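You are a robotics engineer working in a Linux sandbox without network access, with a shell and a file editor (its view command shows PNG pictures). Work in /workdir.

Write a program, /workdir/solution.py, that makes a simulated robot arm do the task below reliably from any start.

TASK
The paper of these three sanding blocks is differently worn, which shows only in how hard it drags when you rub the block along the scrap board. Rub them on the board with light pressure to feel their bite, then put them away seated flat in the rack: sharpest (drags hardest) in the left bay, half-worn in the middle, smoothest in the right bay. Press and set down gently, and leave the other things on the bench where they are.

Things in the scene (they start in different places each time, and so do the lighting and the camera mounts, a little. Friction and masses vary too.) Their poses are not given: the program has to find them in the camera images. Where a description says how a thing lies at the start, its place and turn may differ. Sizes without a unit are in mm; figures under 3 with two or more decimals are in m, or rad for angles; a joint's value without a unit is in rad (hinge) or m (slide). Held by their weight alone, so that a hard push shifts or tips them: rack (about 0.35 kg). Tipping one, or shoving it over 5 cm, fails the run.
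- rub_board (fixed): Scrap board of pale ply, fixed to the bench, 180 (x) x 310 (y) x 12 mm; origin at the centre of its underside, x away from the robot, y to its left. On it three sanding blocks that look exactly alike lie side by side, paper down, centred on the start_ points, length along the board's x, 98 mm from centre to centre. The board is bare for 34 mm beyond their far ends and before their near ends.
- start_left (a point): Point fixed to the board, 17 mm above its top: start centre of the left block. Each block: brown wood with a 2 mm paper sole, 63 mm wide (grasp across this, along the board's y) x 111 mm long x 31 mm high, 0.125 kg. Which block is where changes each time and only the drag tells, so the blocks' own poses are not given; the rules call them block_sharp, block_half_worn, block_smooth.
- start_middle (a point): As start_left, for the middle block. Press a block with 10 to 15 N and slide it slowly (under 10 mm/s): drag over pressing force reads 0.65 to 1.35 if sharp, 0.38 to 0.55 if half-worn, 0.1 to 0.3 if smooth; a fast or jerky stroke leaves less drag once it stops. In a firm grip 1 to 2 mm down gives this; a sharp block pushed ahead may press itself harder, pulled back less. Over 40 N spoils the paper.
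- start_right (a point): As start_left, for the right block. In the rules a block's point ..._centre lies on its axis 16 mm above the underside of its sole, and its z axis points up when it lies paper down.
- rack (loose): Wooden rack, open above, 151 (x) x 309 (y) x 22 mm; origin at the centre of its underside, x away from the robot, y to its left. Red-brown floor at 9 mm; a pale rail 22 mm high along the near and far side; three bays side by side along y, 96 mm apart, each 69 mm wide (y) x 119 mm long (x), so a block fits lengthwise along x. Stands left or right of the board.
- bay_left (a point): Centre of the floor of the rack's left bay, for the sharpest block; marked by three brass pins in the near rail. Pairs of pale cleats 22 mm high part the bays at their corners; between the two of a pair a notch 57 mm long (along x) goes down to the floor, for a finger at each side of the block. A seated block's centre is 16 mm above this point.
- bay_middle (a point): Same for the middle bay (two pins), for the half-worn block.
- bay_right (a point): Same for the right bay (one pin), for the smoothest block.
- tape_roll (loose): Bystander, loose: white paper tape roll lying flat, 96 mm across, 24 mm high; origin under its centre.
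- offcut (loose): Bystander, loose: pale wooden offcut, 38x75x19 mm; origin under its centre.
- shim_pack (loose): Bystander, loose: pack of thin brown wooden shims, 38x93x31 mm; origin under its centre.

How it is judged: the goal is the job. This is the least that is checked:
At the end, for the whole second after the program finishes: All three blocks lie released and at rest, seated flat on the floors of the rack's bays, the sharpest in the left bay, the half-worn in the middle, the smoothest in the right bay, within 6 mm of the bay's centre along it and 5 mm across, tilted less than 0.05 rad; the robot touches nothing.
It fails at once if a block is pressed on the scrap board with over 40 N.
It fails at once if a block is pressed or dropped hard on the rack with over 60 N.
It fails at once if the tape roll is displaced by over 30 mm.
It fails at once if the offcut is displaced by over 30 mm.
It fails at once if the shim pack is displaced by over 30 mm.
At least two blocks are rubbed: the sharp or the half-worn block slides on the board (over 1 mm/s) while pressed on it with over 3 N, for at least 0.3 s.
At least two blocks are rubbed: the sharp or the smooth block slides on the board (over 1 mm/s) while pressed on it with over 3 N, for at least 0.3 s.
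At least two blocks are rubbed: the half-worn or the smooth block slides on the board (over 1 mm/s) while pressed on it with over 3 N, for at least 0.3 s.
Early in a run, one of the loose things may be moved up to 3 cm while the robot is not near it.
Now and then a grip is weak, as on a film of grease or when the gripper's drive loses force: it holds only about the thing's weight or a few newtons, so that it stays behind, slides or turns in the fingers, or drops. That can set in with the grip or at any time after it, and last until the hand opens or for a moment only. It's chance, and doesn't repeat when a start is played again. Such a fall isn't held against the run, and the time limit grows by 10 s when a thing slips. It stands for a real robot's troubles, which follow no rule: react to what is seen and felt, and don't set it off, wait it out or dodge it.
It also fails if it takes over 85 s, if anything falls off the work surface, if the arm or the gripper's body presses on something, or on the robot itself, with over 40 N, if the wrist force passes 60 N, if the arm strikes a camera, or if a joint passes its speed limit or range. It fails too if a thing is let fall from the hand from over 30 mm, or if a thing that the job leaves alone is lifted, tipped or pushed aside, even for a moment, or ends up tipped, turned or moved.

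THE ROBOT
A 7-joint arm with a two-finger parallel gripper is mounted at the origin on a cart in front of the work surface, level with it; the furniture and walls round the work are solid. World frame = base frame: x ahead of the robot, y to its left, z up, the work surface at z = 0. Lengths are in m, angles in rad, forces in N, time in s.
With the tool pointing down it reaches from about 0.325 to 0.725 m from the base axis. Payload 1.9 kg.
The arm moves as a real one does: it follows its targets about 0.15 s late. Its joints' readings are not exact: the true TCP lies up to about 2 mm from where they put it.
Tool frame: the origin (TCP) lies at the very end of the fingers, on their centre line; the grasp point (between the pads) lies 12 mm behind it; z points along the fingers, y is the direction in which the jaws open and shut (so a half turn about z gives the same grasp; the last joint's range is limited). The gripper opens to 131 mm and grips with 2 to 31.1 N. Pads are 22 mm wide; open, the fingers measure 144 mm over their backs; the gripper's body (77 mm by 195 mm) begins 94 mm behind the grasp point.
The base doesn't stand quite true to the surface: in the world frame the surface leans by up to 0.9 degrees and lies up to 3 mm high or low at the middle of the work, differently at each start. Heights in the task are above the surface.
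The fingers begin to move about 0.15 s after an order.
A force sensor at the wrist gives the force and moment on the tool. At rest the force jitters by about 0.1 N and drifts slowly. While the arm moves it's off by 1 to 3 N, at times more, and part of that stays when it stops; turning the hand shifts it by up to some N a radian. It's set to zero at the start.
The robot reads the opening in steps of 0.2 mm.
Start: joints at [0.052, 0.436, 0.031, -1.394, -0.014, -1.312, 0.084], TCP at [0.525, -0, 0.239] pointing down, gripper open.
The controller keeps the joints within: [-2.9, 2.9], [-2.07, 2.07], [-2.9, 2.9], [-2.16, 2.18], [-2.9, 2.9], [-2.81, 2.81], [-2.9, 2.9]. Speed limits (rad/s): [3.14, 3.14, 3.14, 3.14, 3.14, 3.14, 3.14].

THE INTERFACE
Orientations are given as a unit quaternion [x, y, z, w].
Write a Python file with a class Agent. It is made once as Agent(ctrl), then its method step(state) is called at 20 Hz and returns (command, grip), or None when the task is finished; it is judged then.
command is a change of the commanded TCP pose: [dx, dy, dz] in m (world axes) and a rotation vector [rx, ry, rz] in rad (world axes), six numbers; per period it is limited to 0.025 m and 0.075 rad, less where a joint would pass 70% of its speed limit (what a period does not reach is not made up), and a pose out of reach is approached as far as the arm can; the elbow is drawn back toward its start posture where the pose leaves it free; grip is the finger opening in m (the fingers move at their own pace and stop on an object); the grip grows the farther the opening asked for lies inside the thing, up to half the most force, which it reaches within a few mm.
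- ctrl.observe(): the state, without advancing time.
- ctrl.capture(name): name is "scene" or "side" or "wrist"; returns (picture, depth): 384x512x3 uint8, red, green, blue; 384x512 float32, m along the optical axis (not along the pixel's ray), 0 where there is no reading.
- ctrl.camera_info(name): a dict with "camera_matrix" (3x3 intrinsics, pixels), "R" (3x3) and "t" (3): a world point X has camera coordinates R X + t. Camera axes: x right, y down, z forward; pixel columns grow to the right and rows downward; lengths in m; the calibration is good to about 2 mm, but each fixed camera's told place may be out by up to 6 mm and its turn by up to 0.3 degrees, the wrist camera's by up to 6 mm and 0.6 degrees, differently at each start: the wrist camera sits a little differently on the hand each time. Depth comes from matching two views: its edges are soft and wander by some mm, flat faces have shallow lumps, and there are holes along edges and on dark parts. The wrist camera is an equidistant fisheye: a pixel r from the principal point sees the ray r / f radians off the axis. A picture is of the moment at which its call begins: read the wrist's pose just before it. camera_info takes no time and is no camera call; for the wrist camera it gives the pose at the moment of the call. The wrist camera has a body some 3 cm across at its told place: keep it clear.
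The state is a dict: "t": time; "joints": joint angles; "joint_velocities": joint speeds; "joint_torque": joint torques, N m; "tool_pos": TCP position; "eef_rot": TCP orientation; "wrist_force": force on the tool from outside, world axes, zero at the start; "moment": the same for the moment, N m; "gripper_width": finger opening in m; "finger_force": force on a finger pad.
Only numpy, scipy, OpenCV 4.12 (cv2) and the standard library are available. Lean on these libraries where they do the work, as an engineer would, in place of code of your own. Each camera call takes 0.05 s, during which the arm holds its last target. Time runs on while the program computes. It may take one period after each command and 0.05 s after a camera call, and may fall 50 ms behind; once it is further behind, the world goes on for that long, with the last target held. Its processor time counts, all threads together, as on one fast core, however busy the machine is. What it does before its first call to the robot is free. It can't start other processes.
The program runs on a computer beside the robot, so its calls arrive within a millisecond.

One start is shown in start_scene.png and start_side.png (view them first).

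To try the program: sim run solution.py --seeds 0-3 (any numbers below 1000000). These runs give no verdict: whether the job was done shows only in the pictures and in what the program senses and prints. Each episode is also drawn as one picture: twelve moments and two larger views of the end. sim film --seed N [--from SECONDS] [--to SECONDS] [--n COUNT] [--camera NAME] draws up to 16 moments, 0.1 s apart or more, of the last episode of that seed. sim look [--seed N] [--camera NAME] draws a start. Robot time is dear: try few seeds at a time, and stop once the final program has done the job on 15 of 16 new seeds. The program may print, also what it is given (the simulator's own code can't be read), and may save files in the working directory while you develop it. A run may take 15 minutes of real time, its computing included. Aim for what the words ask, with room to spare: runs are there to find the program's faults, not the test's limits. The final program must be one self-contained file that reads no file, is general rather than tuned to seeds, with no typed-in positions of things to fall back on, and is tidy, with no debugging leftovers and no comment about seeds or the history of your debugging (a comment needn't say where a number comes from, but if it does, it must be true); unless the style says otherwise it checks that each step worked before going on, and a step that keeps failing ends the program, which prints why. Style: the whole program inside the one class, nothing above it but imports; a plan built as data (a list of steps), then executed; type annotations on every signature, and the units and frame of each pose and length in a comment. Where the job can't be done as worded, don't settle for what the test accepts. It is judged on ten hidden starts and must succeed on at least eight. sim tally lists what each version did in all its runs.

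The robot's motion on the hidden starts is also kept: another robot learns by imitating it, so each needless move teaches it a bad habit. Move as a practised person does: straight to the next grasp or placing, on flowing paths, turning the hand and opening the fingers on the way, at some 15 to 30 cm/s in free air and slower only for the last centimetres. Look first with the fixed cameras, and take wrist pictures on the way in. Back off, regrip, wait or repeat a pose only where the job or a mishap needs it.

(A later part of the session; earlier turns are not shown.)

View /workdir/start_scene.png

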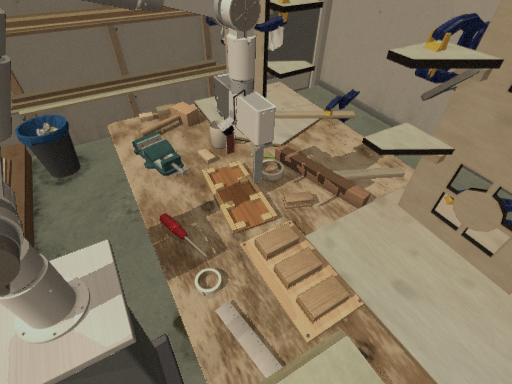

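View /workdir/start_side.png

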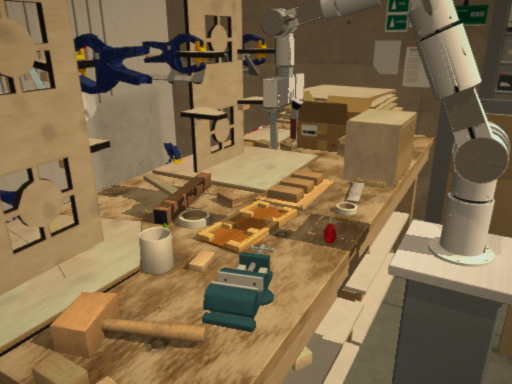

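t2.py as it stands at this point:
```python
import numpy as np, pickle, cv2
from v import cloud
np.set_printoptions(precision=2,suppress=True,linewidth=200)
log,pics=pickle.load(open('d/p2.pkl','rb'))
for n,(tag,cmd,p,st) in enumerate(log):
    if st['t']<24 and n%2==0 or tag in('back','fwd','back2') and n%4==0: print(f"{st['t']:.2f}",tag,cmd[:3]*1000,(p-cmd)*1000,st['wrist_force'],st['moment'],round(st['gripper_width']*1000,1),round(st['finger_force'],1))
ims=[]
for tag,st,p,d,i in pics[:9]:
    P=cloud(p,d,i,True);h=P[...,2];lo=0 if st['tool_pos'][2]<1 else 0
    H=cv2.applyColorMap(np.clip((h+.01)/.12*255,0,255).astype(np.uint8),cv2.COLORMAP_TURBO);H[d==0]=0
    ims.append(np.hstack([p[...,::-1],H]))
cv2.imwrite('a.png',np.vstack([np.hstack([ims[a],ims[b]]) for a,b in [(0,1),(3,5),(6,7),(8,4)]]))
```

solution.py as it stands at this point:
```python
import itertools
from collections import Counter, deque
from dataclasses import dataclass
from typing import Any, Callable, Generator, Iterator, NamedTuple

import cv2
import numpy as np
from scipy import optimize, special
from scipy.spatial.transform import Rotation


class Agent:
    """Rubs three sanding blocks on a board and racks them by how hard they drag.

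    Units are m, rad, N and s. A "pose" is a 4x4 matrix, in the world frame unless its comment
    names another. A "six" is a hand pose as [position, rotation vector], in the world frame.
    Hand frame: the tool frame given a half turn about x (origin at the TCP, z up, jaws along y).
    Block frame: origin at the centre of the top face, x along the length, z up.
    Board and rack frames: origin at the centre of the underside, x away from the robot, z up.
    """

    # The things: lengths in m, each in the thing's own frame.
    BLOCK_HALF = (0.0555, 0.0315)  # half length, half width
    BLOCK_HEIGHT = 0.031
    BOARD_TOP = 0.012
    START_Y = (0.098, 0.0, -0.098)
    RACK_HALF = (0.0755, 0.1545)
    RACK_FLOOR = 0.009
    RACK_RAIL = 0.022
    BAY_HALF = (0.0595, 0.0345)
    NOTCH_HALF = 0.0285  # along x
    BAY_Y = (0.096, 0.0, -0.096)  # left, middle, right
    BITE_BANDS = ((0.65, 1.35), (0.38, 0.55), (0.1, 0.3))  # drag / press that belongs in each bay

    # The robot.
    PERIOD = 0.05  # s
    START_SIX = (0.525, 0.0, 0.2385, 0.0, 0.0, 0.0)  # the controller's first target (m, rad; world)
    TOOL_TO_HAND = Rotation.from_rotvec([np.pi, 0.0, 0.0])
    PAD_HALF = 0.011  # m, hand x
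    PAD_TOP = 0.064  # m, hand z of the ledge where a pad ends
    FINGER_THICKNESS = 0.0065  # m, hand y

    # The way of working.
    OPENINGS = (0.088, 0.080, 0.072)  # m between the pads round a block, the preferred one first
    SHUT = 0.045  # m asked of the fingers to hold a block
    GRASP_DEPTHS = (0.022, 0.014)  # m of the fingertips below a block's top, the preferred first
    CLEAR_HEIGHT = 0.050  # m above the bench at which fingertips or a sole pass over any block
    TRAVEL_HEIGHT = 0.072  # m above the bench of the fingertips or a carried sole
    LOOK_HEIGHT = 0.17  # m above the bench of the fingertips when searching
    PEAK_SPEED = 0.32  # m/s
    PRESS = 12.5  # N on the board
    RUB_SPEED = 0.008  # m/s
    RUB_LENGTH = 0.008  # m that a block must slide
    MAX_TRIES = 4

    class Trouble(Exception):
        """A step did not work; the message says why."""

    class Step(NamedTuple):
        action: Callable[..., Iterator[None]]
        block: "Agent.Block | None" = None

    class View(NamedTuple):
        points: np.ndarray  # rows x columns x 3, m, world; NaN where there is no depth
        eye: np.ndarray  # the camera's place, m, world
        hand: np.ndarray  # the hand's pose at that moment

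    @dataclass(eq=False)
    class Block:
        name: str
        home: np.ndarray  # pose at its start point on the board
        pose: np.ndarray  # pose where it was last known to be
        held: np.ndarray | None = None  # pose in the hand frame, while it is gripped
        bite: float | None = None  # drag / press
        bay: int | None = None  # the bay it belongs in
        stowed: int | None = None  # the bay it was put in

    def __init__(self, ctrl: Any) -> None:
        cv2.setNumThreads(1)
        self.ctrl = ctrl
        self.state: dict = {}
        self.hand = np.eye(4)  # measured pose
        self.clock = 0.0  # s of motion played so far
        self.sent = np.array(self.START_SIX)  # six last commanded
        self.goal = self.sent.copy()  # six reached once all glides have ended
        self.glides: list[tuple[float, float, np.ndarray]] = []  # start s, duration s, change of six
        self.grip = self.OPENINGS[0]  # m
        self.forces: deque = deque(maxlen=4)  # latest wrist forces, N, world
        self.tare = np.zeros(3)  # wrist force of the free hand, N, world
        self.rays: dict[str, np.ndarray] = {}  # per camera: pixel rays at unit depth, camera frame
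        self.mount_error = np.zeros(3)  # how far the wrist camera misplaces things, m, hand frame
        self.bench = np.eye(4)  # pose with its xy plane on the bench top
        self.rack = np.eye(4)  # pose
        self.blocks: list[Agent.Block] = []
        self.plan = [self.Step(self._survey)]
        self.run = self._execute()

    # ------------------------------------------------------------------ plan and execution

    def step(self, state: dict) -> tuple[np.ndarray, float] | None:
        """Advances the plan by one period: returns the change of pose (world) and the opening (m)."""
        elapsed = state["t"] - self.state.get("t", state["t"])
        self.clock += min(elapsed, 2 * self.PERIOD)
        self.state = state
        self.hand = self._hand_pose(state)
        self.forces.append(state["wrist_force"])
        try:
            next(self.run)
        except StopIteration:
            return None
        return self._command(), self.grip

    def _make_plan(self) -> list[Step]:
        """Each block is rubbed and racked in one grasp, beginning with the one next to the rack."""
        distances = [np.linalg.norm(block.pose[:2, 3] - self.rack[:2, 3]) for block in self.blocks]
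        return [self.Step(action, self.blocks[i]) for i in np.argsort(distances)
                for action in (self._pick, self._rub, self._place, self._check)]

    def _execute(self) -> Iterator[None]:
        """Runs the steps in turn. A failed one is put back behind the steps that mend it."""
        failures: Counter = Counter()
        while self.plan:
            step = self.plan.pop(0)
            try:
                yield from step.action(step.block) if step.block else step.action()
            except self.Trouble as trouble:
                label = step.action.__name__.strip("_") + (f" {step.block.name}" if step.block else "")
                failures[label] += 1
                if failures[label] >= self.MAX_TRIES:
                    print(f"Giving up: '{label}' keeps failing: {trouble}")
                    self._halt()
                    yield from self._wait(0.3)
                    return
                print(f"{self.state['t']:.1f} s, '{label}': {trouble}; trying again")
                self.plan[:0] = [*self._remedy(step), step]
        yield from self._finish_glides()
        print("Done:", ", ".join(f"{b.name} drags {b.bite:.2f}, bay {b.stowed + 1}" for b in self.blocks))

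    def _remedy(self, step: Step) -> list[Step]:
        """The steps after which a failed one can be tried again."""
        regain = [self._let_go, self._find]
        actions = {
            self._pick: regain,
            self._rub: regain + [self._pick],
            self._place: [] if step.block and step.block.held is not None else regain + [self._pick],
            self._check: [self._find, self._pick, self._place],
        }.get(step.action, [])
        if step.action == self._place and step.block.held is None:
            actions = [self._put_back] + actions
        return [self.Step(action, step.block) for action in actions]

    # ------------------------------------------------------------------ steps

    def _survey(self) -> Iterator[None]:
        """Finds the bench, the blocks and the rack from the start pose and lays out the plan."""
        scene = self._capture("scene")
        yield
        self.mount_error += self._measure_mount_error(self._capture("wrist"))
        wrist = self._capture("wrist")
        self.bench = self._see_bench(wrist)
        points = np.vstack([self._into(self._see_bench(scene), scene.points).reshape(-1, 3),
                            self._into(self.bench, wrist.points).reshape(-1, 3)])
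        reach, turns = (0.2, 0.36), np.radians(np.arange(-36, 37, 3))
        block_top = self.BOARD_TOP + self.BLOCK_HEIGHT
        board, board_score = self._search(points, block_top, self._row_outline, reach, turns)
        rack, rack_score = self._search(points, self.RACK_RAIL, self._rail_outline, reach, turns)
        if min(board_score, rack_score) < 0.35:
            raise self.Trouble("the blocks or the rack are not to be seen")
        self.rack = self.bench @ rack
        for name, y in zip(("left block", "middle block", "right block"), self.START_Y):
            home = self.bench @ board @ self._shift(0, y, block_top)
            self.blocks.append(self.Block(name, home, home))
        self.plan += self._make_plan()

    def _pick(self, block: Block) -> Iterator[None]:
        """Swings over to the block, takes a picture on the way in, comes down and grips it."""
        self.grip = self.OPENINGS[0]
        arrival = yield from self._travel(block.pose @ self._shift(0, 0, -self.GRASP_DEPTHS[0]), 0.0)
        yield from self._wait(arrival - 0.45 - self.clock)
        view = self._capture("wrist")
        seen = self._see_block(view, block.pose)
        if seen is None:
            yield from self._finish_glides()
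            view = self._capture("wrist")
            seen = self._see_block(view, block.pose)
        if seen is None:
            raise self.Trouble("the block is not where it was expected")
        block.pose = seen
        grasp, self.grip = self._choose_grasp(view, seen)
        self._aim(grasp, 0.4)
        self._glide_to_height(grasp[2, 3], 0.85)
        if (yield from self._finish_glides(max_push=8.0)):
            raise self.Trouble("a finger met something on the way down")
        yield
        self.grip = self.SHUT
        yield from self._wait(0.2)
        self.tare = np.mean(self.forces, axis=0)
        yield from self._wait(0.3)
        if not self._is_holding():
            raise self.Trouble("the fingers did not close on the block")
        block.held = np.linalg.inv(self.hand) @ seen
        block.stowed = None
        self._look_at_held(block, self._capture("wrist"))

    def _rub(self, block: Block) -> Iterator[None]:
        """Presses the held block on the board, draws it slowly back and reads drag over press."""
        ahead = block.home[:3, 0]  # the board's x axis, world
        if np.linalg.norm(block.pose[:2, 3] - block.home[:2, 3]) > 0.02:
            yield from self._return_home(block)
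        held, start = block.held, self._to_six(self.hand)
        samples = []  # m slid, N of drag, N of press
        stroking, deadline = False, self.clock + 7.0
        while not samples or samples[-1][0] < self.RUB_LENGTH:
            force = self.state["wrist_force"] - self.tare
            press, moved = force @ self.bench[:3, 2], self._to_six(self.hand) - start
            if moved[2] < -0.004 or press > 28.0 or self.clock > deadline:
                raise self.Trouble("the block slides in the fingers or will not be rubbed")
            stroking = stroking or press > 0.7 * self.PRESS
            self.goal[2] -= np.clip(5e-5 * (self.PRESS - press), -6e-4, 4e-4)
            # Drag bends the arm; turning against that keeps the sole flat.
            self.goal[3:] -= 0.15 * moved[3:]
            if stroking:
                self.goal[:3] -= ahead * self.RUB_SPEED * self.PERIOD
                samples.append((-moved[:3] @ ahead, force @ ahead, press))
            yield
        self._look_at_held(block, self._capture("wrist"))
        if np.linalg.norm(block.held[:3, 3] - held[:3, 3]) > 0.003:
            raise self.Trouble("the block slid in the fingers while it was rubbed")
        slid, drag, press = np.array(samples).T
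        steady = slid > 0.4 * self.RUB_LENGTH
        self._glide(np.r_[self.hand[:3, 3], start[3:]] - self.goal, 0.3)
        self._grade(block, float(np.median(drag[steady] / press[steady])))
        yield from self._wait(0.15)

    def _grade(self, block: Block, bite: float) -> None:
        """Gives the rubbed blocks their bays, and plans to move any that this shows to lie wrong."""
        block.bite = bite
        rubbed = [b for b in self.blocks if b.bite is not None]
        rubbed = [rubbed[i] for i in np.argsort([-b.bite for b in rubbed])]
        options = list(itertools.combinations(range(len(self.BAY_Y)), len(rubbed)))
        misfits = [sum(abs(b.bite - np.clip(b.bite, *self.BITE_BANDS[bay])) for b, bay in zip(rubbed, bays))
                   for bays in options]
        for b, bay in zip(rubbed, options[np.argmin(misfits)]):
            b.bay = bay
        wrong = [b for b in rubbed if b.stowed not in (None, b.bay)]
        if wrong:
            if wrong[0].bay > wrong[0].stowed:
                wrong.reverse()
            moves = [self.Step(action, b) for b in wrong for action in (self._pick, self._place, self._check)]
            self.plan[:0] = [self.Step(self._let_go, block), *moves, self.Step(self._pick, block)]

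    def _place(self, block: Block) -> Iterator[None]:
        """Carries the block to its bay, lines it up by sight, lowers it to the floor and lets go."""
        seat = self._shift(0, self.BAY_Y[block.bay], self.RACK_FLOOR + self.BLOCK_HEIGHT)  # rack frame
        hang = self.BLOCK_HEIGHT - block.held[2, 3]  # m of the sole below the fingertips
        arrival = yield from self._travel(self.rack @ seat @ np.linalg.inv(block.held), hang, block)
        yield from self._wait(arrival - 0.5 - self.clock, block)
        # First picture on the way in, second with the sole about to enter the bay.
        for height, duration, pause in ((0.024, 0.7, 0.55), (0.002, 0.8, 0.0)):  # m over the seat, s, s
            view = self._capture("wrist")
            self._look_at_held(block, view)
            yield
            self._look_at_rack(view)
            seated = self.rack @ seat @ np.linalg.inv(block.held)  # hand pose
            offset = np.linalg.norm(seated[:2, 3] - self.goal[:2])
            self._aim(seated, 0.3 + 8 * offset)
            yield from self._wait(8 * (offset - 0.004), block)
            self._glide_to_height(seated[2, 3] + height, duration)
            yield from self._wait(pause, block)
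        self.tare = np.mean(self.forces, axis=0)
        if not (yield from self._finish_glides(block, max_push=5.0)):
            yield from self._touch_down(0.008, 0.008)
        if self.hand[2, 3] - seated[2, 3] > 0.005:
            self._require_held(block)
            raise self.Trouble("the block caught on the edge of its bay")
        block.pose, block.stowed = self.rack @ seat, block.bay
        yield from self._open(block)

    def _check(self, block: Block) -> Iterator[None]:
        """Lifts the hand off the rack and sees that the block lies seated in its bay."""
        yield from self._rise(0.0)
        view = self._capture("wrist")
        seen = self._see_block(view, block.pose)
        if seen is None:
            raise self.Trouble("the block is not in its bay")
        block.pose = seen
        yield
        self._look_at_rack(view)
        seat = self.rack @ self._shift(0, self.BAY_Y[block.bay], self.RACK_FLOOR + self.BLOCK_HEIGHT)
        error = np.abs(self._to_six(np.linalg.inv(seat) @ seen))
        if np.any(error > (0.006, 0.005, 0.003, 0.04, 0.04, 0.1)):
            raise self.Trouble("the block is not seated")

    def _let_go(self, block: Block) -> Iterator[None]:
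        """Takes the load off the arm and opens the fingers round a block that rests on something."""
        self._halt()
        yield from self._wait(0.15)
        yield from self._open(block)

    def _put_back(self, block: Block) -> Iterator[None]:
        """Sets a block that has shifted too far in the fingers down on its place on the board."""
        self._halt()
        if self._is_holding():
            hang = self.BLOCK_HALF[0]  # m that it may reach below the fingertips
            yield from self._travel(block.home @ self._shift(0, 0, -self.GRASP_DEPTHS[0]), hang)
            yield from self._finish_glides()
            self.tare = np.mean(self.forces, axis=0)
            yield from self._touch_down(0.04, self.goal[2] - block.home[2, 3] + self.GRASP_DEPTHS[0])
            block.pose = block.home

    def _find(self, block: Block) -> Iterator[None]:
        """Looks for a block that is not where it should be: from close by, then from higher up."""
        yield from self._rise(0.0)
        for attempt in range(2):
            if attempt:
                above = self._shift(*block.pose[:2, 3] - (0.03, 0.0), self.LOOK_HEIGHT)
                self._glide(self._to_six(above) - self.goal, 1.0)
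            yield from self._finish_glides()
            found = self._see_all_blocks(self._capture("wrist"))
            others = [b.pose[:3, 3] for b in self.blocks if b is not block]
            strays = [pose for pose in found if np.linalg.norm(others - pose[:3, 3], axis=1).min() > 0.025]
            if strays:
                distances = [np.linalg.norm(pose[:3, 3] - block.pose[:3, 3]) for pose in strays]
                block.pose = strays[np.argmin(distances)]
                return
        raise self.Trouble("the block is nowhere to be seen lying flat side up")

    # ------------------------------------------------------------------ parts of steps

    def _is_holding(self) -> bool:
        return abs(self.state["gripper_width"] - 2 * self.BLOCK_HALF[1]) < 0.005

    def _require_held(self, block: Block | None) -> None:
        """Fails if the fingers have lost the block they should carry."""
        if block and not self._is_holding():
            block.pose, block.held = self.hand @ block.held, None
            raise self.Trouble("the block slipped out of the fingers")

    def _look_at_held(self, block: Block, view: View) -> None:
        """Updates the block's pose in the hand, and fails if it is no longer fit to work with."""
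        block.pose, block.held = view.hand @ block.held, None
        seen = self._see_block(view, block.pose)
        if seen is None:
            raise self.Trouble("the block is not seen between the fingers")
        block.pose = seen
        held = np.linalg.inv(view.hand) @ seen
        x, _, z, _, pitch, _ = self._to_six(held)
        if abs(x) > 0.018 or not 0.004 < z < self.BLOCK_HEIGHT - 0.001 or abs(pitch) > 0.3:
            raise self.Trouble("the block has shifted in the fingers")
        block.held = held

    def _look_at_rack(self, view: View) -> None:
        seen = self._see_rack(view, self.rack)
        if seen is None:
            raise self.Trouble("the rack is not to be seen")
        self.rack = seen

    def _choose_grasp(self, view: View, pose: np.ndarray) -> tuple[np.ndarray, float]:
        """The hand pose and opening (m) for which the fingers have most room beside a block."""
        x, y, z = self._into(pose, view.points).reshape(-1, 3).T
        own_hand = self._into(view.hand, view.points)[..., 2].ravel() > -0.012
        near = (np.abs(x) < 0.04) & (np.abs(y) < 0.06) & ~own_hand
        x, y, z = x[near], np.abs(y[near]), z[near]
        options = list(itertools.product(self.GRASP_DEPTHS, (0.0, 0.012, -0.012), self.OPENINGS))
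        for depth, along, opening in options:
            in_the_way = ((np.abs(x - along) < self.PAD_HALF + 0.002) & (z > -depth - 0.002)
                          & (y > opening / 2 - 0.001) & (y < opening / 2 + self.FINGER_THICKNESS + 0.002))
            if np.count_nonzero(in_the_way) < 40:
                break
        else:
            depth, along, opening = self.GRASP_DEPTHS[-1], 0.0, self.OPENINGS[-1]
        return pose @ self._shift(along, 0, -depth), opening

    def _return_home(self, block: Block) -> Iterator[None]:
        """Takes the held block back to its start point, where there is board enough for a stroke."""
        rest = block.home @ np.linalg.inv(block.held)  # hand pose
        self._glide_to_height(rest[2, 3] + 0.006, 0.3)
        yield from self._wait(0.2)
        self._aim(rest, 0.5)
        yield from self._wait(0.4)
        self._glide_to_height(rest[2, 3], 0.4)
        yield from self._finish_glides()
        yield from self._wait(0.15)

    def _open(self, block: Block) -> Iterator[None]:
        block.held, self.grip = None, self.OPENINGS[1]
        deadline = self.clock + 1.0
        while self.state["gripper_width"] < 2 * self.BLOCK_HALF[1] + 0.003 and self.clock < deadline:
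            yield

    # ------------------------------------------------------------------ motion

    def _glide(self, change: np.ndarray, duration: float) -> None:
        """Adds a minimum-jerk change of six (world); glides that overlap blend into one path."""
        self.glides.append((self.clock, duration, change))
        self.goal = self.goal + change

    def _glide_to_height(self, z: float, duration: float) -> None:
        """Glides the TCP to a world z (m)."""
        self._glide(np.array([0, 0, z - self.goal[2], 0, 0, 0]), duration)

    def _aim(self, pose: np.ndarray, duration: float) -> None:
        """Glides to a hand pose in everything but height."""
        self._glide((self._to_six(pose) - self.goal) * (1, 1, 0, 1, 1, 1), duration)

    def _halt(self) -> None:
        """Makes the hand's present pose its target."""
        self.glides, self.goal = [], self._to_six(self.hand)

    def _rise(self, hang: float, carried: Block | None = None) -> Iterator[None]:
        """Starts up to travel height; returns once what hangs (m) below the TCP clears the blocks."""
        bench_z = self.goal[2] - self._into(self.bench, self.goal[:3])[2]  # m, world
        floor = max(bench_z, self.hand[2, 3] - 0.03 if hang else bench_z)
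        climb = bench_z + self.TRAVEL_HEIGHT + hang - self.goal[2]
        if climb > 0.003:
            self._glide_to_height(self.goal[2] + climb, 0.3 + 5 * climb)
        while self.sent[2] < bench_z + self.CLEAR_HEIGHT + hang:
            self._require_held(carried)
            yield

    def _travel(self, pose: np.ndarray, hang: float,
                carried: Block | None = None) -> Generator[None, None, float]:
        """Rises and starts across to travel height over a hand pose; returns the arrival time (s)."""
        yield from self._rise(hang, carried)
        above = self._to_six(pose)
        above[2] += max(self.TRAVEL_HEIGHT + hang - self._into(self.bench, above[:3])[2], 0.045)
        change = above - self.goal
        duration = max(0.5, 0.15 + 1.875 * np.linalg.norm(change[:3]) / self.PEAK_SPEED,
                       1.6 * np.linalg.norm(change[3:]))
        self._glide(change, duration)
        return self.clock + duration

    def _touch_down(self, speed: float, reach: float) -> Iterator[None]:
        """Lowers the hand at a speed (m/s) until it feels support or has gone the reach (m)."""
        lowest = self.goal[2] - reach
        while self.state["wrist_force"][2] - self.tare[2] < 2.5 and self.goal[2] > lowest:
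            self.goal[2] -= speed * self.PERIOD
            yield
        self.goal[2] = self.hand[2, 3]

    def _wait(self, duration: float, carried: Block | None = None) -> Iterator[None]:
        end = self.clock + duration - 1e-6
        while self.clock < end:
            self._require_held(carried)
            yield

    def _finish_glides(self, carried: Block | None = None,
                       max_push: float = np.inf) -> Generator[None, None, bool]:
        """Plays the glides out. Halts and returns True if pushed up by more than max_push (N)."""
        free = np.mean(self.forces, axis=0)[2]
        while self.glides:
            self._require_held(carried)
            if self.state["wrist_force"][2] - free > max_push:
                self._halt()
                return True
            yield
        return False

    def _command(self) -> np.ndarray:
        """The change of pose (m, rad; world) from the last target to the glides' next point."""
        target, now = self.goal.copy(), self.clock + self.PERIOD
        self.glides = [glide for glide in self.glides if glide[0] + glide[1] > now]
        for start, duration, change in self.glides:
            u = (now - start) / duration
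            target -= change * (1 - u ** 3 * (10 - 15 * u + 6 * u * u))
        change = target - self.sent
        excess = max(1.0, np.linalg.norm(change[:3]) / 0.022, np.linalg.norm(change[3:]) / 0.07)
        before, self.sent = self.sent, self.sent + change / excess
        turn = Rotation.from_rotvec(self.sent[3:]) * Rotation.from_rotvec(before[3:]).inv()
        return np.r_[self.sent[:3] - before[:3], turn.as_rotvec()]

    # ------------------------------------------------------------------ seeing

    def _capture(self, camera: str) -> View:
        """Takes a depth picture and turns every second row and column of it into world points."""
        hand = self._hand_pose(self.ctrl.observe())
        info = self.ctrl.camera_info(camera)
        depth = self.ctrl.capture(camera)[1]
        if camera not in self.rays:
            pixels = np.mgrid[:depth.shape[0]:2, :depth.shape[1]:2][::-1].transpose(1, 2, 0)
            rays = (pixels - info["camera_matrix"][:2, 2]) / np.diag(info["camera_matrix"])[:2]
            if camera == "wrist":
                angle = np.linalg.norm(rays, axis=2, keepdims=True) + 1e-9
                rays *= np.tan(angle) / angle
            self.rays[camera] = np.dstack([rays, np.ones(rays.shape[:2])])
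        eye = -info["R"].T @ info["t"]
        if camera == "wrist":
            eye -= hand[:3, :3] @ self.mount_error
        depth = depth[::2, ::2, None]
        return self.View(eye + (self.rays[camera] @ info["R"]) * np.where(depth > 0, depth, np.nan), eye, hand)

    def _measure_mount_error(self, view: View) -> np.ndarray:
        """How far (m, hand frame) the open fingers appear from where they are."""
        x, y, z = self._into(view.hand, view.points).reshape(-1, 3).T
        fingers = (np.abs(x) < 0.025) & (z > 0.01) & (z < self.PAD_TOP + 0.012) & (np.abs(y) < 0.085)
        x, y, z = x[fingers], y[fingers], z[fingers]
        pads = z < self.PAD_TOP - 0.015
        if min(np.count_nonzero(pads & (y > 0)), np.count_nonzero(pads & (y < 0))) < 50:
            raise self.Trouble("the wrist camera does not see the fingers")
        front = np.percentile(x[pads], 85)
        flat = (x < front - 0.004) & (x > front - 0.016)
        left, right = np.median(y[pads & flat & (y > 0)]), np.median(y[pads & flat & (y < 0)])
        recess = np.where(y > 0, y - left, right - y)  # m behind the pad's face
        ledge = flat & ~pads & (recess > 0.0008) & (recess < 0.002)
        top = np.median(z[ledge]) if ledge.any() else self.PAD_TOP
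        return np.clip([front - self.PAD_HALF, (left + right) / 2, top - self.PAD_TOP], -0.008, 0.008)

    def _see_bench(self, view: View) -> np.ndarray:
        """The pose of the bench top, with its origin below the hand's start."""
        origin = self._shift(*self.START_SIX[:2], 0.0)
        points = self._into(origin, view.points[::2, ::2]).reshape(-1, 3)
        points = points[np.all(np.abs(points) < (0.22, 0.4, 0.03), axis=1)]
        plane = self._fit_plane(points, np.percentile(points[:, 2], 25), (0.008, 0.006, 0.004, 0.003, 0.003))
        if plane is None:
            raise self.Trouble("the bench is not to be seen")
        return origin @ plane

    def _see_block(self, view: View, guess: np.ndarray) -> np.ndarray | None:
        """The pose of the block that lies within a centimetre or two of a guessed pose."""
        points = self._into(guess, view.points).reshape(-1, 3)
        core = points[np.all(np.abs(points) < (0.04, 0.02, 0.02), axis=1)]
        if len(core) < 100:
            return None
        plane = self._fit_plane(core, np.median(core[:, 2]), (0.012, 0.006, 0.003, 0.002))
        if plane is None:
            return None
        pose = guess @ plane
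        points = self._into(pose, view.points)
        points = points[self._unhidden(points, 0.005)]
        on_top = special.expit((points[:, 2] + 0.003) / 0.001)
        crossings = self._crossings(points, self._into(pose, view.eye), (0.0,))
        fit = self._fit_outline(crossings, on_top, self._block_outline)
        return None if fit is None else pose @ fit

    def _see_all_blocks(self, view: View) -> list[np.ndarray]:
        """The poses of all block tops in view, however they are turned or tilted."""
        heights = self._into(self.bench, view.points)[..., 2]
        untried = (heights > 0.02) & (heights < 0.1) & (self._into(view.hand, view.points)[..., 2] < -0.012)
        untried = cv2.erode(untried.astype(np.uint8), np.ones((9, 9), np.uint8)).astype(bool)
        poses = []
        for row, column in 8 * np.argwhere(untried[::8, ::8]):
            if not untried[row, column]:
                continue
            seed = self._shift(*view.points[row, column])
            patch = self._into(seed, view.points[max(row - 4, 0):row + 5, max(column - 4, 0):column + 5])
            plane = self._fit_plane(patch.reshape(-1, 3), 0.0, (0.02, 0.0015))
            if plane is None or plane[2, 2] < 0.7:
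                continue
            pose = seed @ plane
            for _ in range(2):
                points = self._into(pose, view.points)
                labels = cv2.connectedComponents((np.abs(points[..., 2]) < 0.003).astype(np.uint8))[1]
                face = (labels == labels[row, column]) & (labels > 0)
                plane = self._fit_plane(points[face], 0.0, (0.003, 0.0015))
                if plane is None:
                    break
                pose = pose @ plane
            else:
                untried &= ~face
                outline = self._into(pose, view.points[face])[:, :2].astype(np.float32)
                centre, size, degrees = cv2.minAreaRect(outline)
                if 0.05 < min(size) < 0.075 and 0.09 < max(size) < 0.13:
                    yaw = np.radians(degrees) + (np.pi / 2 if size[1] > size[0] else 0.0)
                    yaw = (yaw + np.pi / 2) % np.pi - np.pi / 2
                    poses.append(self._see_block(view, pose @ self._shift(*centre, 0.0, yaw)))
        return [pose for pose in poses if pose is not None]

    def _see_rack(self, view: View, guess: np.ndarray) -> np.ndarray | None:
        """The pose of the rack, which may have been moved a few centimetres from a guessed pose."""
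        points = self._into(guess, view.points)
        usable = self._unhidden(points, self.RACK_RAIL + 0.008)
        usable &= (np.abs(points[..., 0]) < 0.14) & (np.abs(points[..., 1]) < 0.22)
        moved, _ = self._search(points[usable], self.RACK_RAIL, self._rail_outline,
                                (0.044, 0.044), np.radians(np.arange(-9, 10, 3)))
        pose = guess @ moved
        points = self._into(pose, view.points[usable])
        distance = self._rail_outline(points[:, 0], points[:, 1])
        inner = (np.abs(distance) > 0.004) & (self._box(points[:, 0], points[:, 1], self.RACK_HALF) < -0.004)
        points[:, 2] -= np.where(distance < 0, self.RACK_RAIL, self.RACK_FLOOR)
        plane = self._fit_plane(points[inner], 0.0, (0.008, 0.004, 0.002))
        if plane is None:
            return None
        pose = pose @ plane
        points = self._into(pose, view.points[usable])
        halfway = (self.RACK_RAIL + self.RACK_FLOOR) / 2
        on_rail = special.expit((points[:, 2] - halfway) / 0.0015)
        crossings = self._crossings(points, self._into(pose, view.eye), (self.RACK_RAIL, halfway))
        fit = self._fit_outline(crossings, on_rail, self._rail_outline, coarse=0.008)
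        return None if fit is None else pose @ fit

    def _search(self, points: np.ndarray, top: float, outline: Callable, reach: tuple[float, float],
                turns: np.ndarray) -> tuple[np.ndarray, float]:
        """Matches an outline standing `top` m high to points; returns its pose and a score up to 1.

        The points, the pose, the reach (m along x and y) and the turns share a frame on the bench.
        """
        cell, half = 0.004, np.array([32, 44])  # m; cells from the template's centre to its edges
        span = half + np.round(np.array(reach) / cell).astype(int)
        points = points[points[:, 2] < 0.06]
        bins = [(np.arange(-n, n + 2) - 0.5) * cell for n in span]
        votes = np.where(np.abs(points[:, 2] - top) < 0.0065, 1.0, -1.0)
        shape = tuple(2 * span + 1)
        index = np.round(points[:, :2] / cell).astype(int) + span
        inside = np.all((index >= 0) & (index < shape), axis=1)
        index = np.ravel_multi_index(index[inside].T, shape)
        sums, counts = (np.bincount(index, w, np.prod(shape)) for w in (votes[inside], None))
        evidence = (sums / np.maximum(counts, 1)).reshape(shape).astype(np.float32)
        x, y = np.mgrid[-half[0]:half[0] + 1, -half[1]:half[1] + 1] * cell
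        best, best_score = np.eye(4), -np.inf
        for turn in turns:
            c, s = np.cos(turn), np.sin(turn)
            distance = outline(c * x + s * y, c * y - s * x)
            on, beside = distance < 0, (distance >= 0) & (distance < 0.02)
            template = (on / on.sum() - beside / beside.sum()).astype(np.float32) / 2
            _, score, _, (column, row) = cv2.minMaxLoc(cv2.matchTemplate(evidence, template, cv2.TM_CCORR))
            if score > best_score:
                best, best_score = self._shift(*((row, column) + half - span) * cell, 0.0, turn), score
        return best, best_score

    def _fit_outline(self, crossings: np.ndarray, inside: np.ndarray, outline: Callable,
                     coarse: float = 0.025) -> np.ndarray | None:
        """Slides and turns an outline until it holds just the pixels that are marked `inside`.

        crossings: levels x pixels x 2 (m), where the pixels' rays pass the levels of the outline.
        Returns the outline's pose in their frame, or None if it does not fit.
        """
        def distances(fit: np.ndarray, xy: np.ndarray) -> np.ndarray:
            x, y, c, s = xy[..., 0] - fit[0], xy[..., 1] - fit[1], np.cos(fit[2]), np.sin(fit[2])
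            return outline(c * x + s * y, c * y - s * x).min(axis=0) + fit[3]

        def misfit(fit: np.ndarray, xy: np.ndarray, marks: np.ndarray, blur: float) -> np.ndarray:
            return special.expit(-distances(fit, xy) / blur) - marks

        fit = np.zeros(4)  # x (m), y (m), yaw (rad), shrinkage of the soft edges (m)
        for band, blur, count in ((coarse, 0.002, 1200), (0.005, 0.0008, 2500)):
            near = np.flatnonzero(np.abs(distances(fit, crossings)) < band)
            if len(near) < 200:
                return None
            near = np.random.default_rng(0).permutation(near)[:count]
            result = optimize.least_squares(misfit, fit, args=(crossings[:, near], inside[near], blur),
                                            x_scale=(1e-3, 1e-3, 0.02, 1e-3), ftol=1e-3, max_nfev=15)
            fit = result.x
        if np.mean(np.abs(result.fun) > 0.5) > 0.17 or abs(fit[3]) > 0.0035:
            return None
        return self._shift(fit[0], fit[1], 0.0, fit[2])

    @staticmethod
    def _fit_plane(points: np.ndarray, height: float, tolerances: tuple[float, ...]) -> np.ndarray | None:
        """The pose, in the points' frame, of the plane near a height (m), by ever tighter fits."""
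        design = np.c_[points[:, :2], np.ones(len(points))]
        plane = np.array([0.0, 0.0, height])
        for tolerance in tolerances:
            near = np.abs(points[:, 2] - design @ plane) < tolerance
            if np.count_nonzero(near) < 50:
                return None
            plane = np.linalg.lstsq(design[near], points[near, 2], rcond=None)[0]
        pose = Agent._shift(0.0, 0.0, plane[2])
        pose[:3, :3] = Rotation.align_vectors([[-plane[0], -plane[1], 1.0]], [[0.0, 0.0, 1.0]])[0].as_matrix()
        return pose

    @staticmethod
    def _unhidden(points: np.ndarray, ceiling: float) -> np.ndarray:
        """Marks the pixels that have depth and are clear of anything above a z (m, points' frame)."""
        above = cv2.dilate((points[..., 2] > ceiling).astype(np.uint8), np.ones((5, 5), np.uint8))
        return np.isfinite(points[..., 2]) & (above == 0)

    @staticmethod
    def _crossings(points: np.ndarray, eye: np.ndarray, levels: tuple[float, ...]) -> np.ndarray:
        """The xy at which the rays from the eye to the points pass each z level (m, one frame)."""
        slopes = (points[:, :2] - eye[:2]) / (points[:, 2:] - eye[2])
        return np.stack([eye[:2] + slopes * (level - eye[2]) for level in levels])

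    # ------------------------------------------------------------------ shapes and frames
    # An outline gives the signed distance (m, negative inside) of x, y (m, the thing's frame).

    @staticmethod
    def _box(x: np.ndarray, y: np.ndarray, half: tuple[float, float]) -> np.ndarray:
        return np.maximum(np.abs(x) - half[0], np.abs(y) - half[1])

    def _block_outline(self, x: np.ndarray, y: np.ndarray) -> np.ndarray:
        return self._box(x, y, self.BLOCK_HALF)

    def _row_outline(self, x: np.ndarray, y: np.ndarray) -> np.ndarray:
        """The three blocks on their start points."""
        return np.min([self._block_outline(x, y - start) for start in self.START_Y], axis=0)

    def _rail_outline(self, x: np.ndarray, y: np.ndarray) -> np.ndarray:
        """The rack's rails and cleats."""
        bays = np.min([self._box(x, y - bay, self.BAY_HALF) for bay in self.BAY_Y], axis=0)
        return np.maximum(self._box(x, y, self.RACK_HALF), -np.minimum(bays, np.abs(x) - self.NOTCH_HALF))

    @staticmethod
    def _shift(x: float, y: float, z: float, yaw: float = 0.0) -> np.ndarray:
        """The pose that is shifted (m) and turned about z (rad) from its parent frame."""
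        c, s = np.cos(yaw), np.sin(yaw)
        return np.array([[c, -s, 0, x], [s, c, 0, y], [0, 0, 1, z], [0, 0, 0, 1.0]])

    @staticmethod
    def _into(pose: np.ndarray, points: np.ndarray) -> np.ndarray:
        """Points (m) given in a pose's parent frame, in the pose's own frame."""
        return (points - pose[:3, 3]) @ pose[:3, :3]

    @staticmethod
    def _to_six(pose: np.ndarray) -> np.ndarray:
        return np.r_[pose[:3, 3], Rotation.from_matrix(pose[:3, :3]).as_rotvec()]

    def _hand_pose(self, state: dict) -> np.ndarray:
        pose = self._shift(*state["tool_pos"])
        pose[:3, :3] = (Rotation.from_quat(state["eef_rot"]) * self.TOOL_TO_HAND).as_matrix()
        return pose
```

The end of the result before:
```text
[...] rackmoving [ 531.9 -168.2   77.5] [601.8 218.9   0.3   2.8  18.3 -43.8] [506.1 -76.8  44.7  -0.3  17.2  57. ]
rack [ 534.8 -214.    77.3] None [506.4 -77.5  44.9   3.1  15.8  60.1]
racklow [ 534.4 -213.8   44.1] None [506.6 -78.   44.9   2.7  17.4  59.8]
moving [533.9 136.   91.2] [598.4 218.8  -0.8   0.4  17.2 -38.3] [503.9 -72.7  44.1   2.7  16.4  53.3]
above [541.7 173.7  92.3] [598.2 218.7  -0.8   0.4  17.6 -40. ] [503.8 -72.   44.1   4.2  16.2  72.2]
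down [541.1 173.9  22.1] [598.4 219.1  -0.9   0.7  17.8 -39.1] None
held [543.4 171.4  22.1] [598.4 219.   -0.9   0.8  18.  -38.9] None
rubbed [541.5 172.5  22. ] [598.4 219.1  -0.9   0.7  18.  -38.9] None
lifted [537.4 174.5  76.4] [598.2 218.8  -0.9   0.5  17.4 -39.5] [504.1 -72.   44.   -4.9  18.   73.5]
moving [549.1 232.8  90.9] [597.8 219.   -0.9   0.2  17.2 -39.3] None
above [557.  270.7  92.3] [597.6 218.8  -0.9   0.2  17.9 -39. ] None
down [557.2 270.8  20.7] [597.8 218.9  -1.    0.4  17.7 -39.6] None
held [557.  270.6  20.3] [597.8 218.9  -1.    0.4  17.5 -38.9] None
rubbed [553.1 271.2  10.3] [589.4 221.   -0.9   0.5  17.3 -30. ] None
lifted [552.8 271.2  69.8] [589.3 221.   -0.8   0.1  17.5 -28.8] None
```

```bash
cd /workdir; python3 - <<'E'
s=open('solution.py').read()
s=s.replace("""        floor = max(bench_z, self.hand[2, 3] - 0.03 if hang else bench_z)
""","").replace("""        bins = [(np.arange(-n, n + 2) - 0.5) * cell for n in span]
""","")
s=s.replace("""        regain = [self._let_go, self._find]
        actions = {
            self._pick: regain,
            self._rub: regain + [self._pick],
            self._place: [] if step.block and step.block.held is not None else regain + [self._pick],
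            self._check: [self._find, self._pick, self._place],
        }.get(step.action, [])
        if step.action == self._place and step.block.held is None:
            actions = [self._put_back] + actions
""","""        if step.action == self._place and step.block.held is not None:
            return []
        actions = {
            self._pick: [self._let_go, self._find],
            self._rub: [self._let_go, self._find, self._pick],
            self._place: [self._put_back, self._let_go, self._find, self._pick],
            self._check: [self._find, self._pick, self._place],
        }.get(step.action, [])
""")
s=s.replace("""        block.pose = seen
        grasp, self.grip""","""        if seen[:3, 2] @ self.bench[:3, 2] > np.cos(0.03):  # lying flat: the bench's lean is known better
            seen[:3, :3] = (self.bench @ self._shift(0, 0, 0, self._to_six(seen)[5]))[:3, :3]
        block.pose = seen
        grasp, self.grip""")
open('solution.py','w').write(s)
E
cat > devtail.py <<'E'

import pickle, time
np.set_printoptions(precision=1,suppress=True,linewidth=200)
Base=Agent
class Agent(Base):
    def __init__(s,c):
        s.log=[];s.tag='';s.views=[];s.id=str(time.time_ns())[-7:];super().__init__(c);print('id',s.id)
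    def P(s,*a): print(f"   [{s.state['t']:.2f}]",*a)
    def step(s,st):
        try: r=super().step(st)
        except Exception:
            s.dump();raise
        f=s.run.gi_yieldfrom;n=[]
        while f is not None: n.append(f.gi_code.co_name);f=f.gi_yieldfrom
        s.log.append(('/'.join(n),s.sent.copy(),s._to_six(s.hand),st,s.tare.copy()))
        if r is None: s.dump()
        return r
    def dump(s): pickle.dump((s.log,[(t,v.points.astype(np.float16),v.eye,v.hand) for t,v in s.views]),open(f'/workdir/d/r{s.id}.pkl','wb'))
    def _capture(s,c):
        v=super()._capture(c);s.views.append((s.state['t'],v));return v
    def _make_plan(s):
        s.P('mount',s.mount_error*1e3,'rack',s._to_six(s.rack)*1e3,'board',s._to_six(s.blocks[1].home)*1e3);return super()._make_plan()
    def _look_at_held(s,b,v):
        try: super()._look_at_held(b,v)
        finally:
            if V or b.held is None: s.P('held',b.held is not None,s._to_six(np.linalg.inv(v.hand)@b.pose)*1e3,'ff',round(s.state['finger_force'],1))
    def _look_at_rack(s,v):
        super()._look_at_rack(v)
        if V: s.P('rack',s._to_six(s.rack)*1e3)
    def _choose_grasp(s,v,p):
        g,o=super()._choose_grasp(v,p)
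        d=(np.linalg.inv(p)@g)[:3,3]*1e3
        if V or o<.087 or abs(d[0])>1 or d[2]>-21: s.P('grasp',s._to_six(p)*1e3,d,o)
        return g,o
    def _grade(s,b,x): s.P('bite',b.name,round(x,3));super()._grade(b,x)
    def _check(s,b):
        try: yield from super()._check(b)
        finally:
            seat=s.rack@s._shift(0,s.BAY_Y[b.bay],.04);s.P('seat err',s._to_six(np.linalg.inv(seat)@b.pose)*1e3)
E
cat > mk.sh <<'E'
( cat solution.py devtail.py; echo "V=${1:-0}"; [ -n "$2" ] && cat $2 ) > dev.py
true
E
cat > lg.py <<'E'
import pickle,sys,numpy as np
np.set_printoptions(precision=1,suppress=True,linewidth=200)
log,_=pickle.load(open(f'd/r{sys.argv[1]}.pkl','rb'));a,b,k=map(float,sys.argv[2:5])
for n,(tag,c,p,st,tare) in enumerate(log):
    if a<=st['t']<=b and n%k==0: print(f"{st['t']:.2f}",tag.replace('_',''),p[:3]*1e3,(p-c)*1e3,st['wrist_force']-tare,round(st['gripper_width']*1e3,1),round(st['finger_force'],1))
E
sh mk.sh 1; sim run dev.py --seeds 1
```

```text
seed 1: ran (37.7 s)
  peaks (forces smoothed over 0.04 s; joint_speed as a share of its limit): {'wrist_N': 18.76, 'joint_speed': 0.19}
  printed:
    id 8559647
       [0.10] mount [-3.   3.7  1.3] rack [577.  232.   -0.2  -0.4  17.2 -52.4] board [ 509.7 -176.    43.9    0.5   17.2   52.4]
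       [0.95] grasp [504.5 -75.1  44.4   0.6  17.2  63.2] [  0.  -0. -22.] 0.088
       [2.40] held True [ 1.1  0.1 21.6  1.5 -0.2 -3.1] ff 15.5
       [6.40] held True [ 1.5 -0.  21.7  2.8 -0.2  2.8] ff 15.5
       [6.40] bite left block 0.916
       [9.00] held True [ 1.4 -0.  21.7  1.4  0.7  1.7] ff 15.5
       [9.10] rack [597.9 219.7  -0.8  -0.4  17.5 -28.5]
       [9.80] held True [ 1.5 -0.2 21.6  4.8 -0.5  0.6] ff 15.5
       [9.90] rack [598.  219.9  -0.7   0.2  18.1 -29.6]
       [11.75] rack [598.2 220.   -0.7  -0.2  17.2 -30.4]
       [11.75] seat err [-0.5  0.   0.5 -0.  -0.3 -0.6]
       [14.40] grasp [ 511.8 -172.6   44.3    0.6   17.2   62.6] [  0.  -0. -22.] 0.088
       [15.80] held True [ 0.5  0.1 21.6  2.2  0.  -0.5] ff 15.5
       [19.00] held True [ 0.5 -0.  21.8  4.9  0.4  0.9] ff 15.5
       [19.00] bite middle block 0.58
       [21.55] held True [ 0.6 -0.1 21.7  3.7  1.7  1.5] ff 15.5
       [21.65] rack [598.7 220.   -0.6   0.3  17.7 -30.3]
       [22.20] held True [ 0.6 -0.1 21.7  5.1  1.2 -1.5] ff 15.5
       [22.30] rack [598.6 219.9  -0.6   0.2  18.1 -29.6]
       [24.20] rack [598.9 220.   -0.6   0.4  17.6 -29.6]
       [24.20] seat err [-0.2  0.4  0.5  0.1  1.2  2.8]
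       [26.85] grasp [ 518.4 -270.5   44.3    0.5   17.2   57.3] [ -0.   0. -22.] 0.088
       [28.30] held True [ 0.6  0.  21.7  1.9 -0.1  3.6] ff 15.5
       [31.15] held True [ 0.7  0.1 21.8  2.3  0.4  4.1] ff 15.5
       [31.15] bite right block 0.396
       [33.70] held True [ 0.6  0.  21.8  4.7  2.1  0.6] ff 15.5
       [33.80] rack [599.5 220.7  -0.4   1.   17.4 -31.4]
       [34.35] held True [ 0.6  0.  21.8  2.1  1.8  2. ] ff 15.5
       [34.45] rack [599.4 220.7  -0.4   0.8  18.8 -31.5]
       [36.25] rack [599.5 220.9  -0.5   1.   17.4 -30. ]
       [36.25] seat err [-0.1 -0.1  0.5 -0.6  1.3  0.8]
    Done: left block drags 0.92, bay 1, middle block drags 0.58, bay 2, right block drags 0.40, bay 3
seed 1 drawn, picture: /workdir/pics/film_8_1.png
1 run
```

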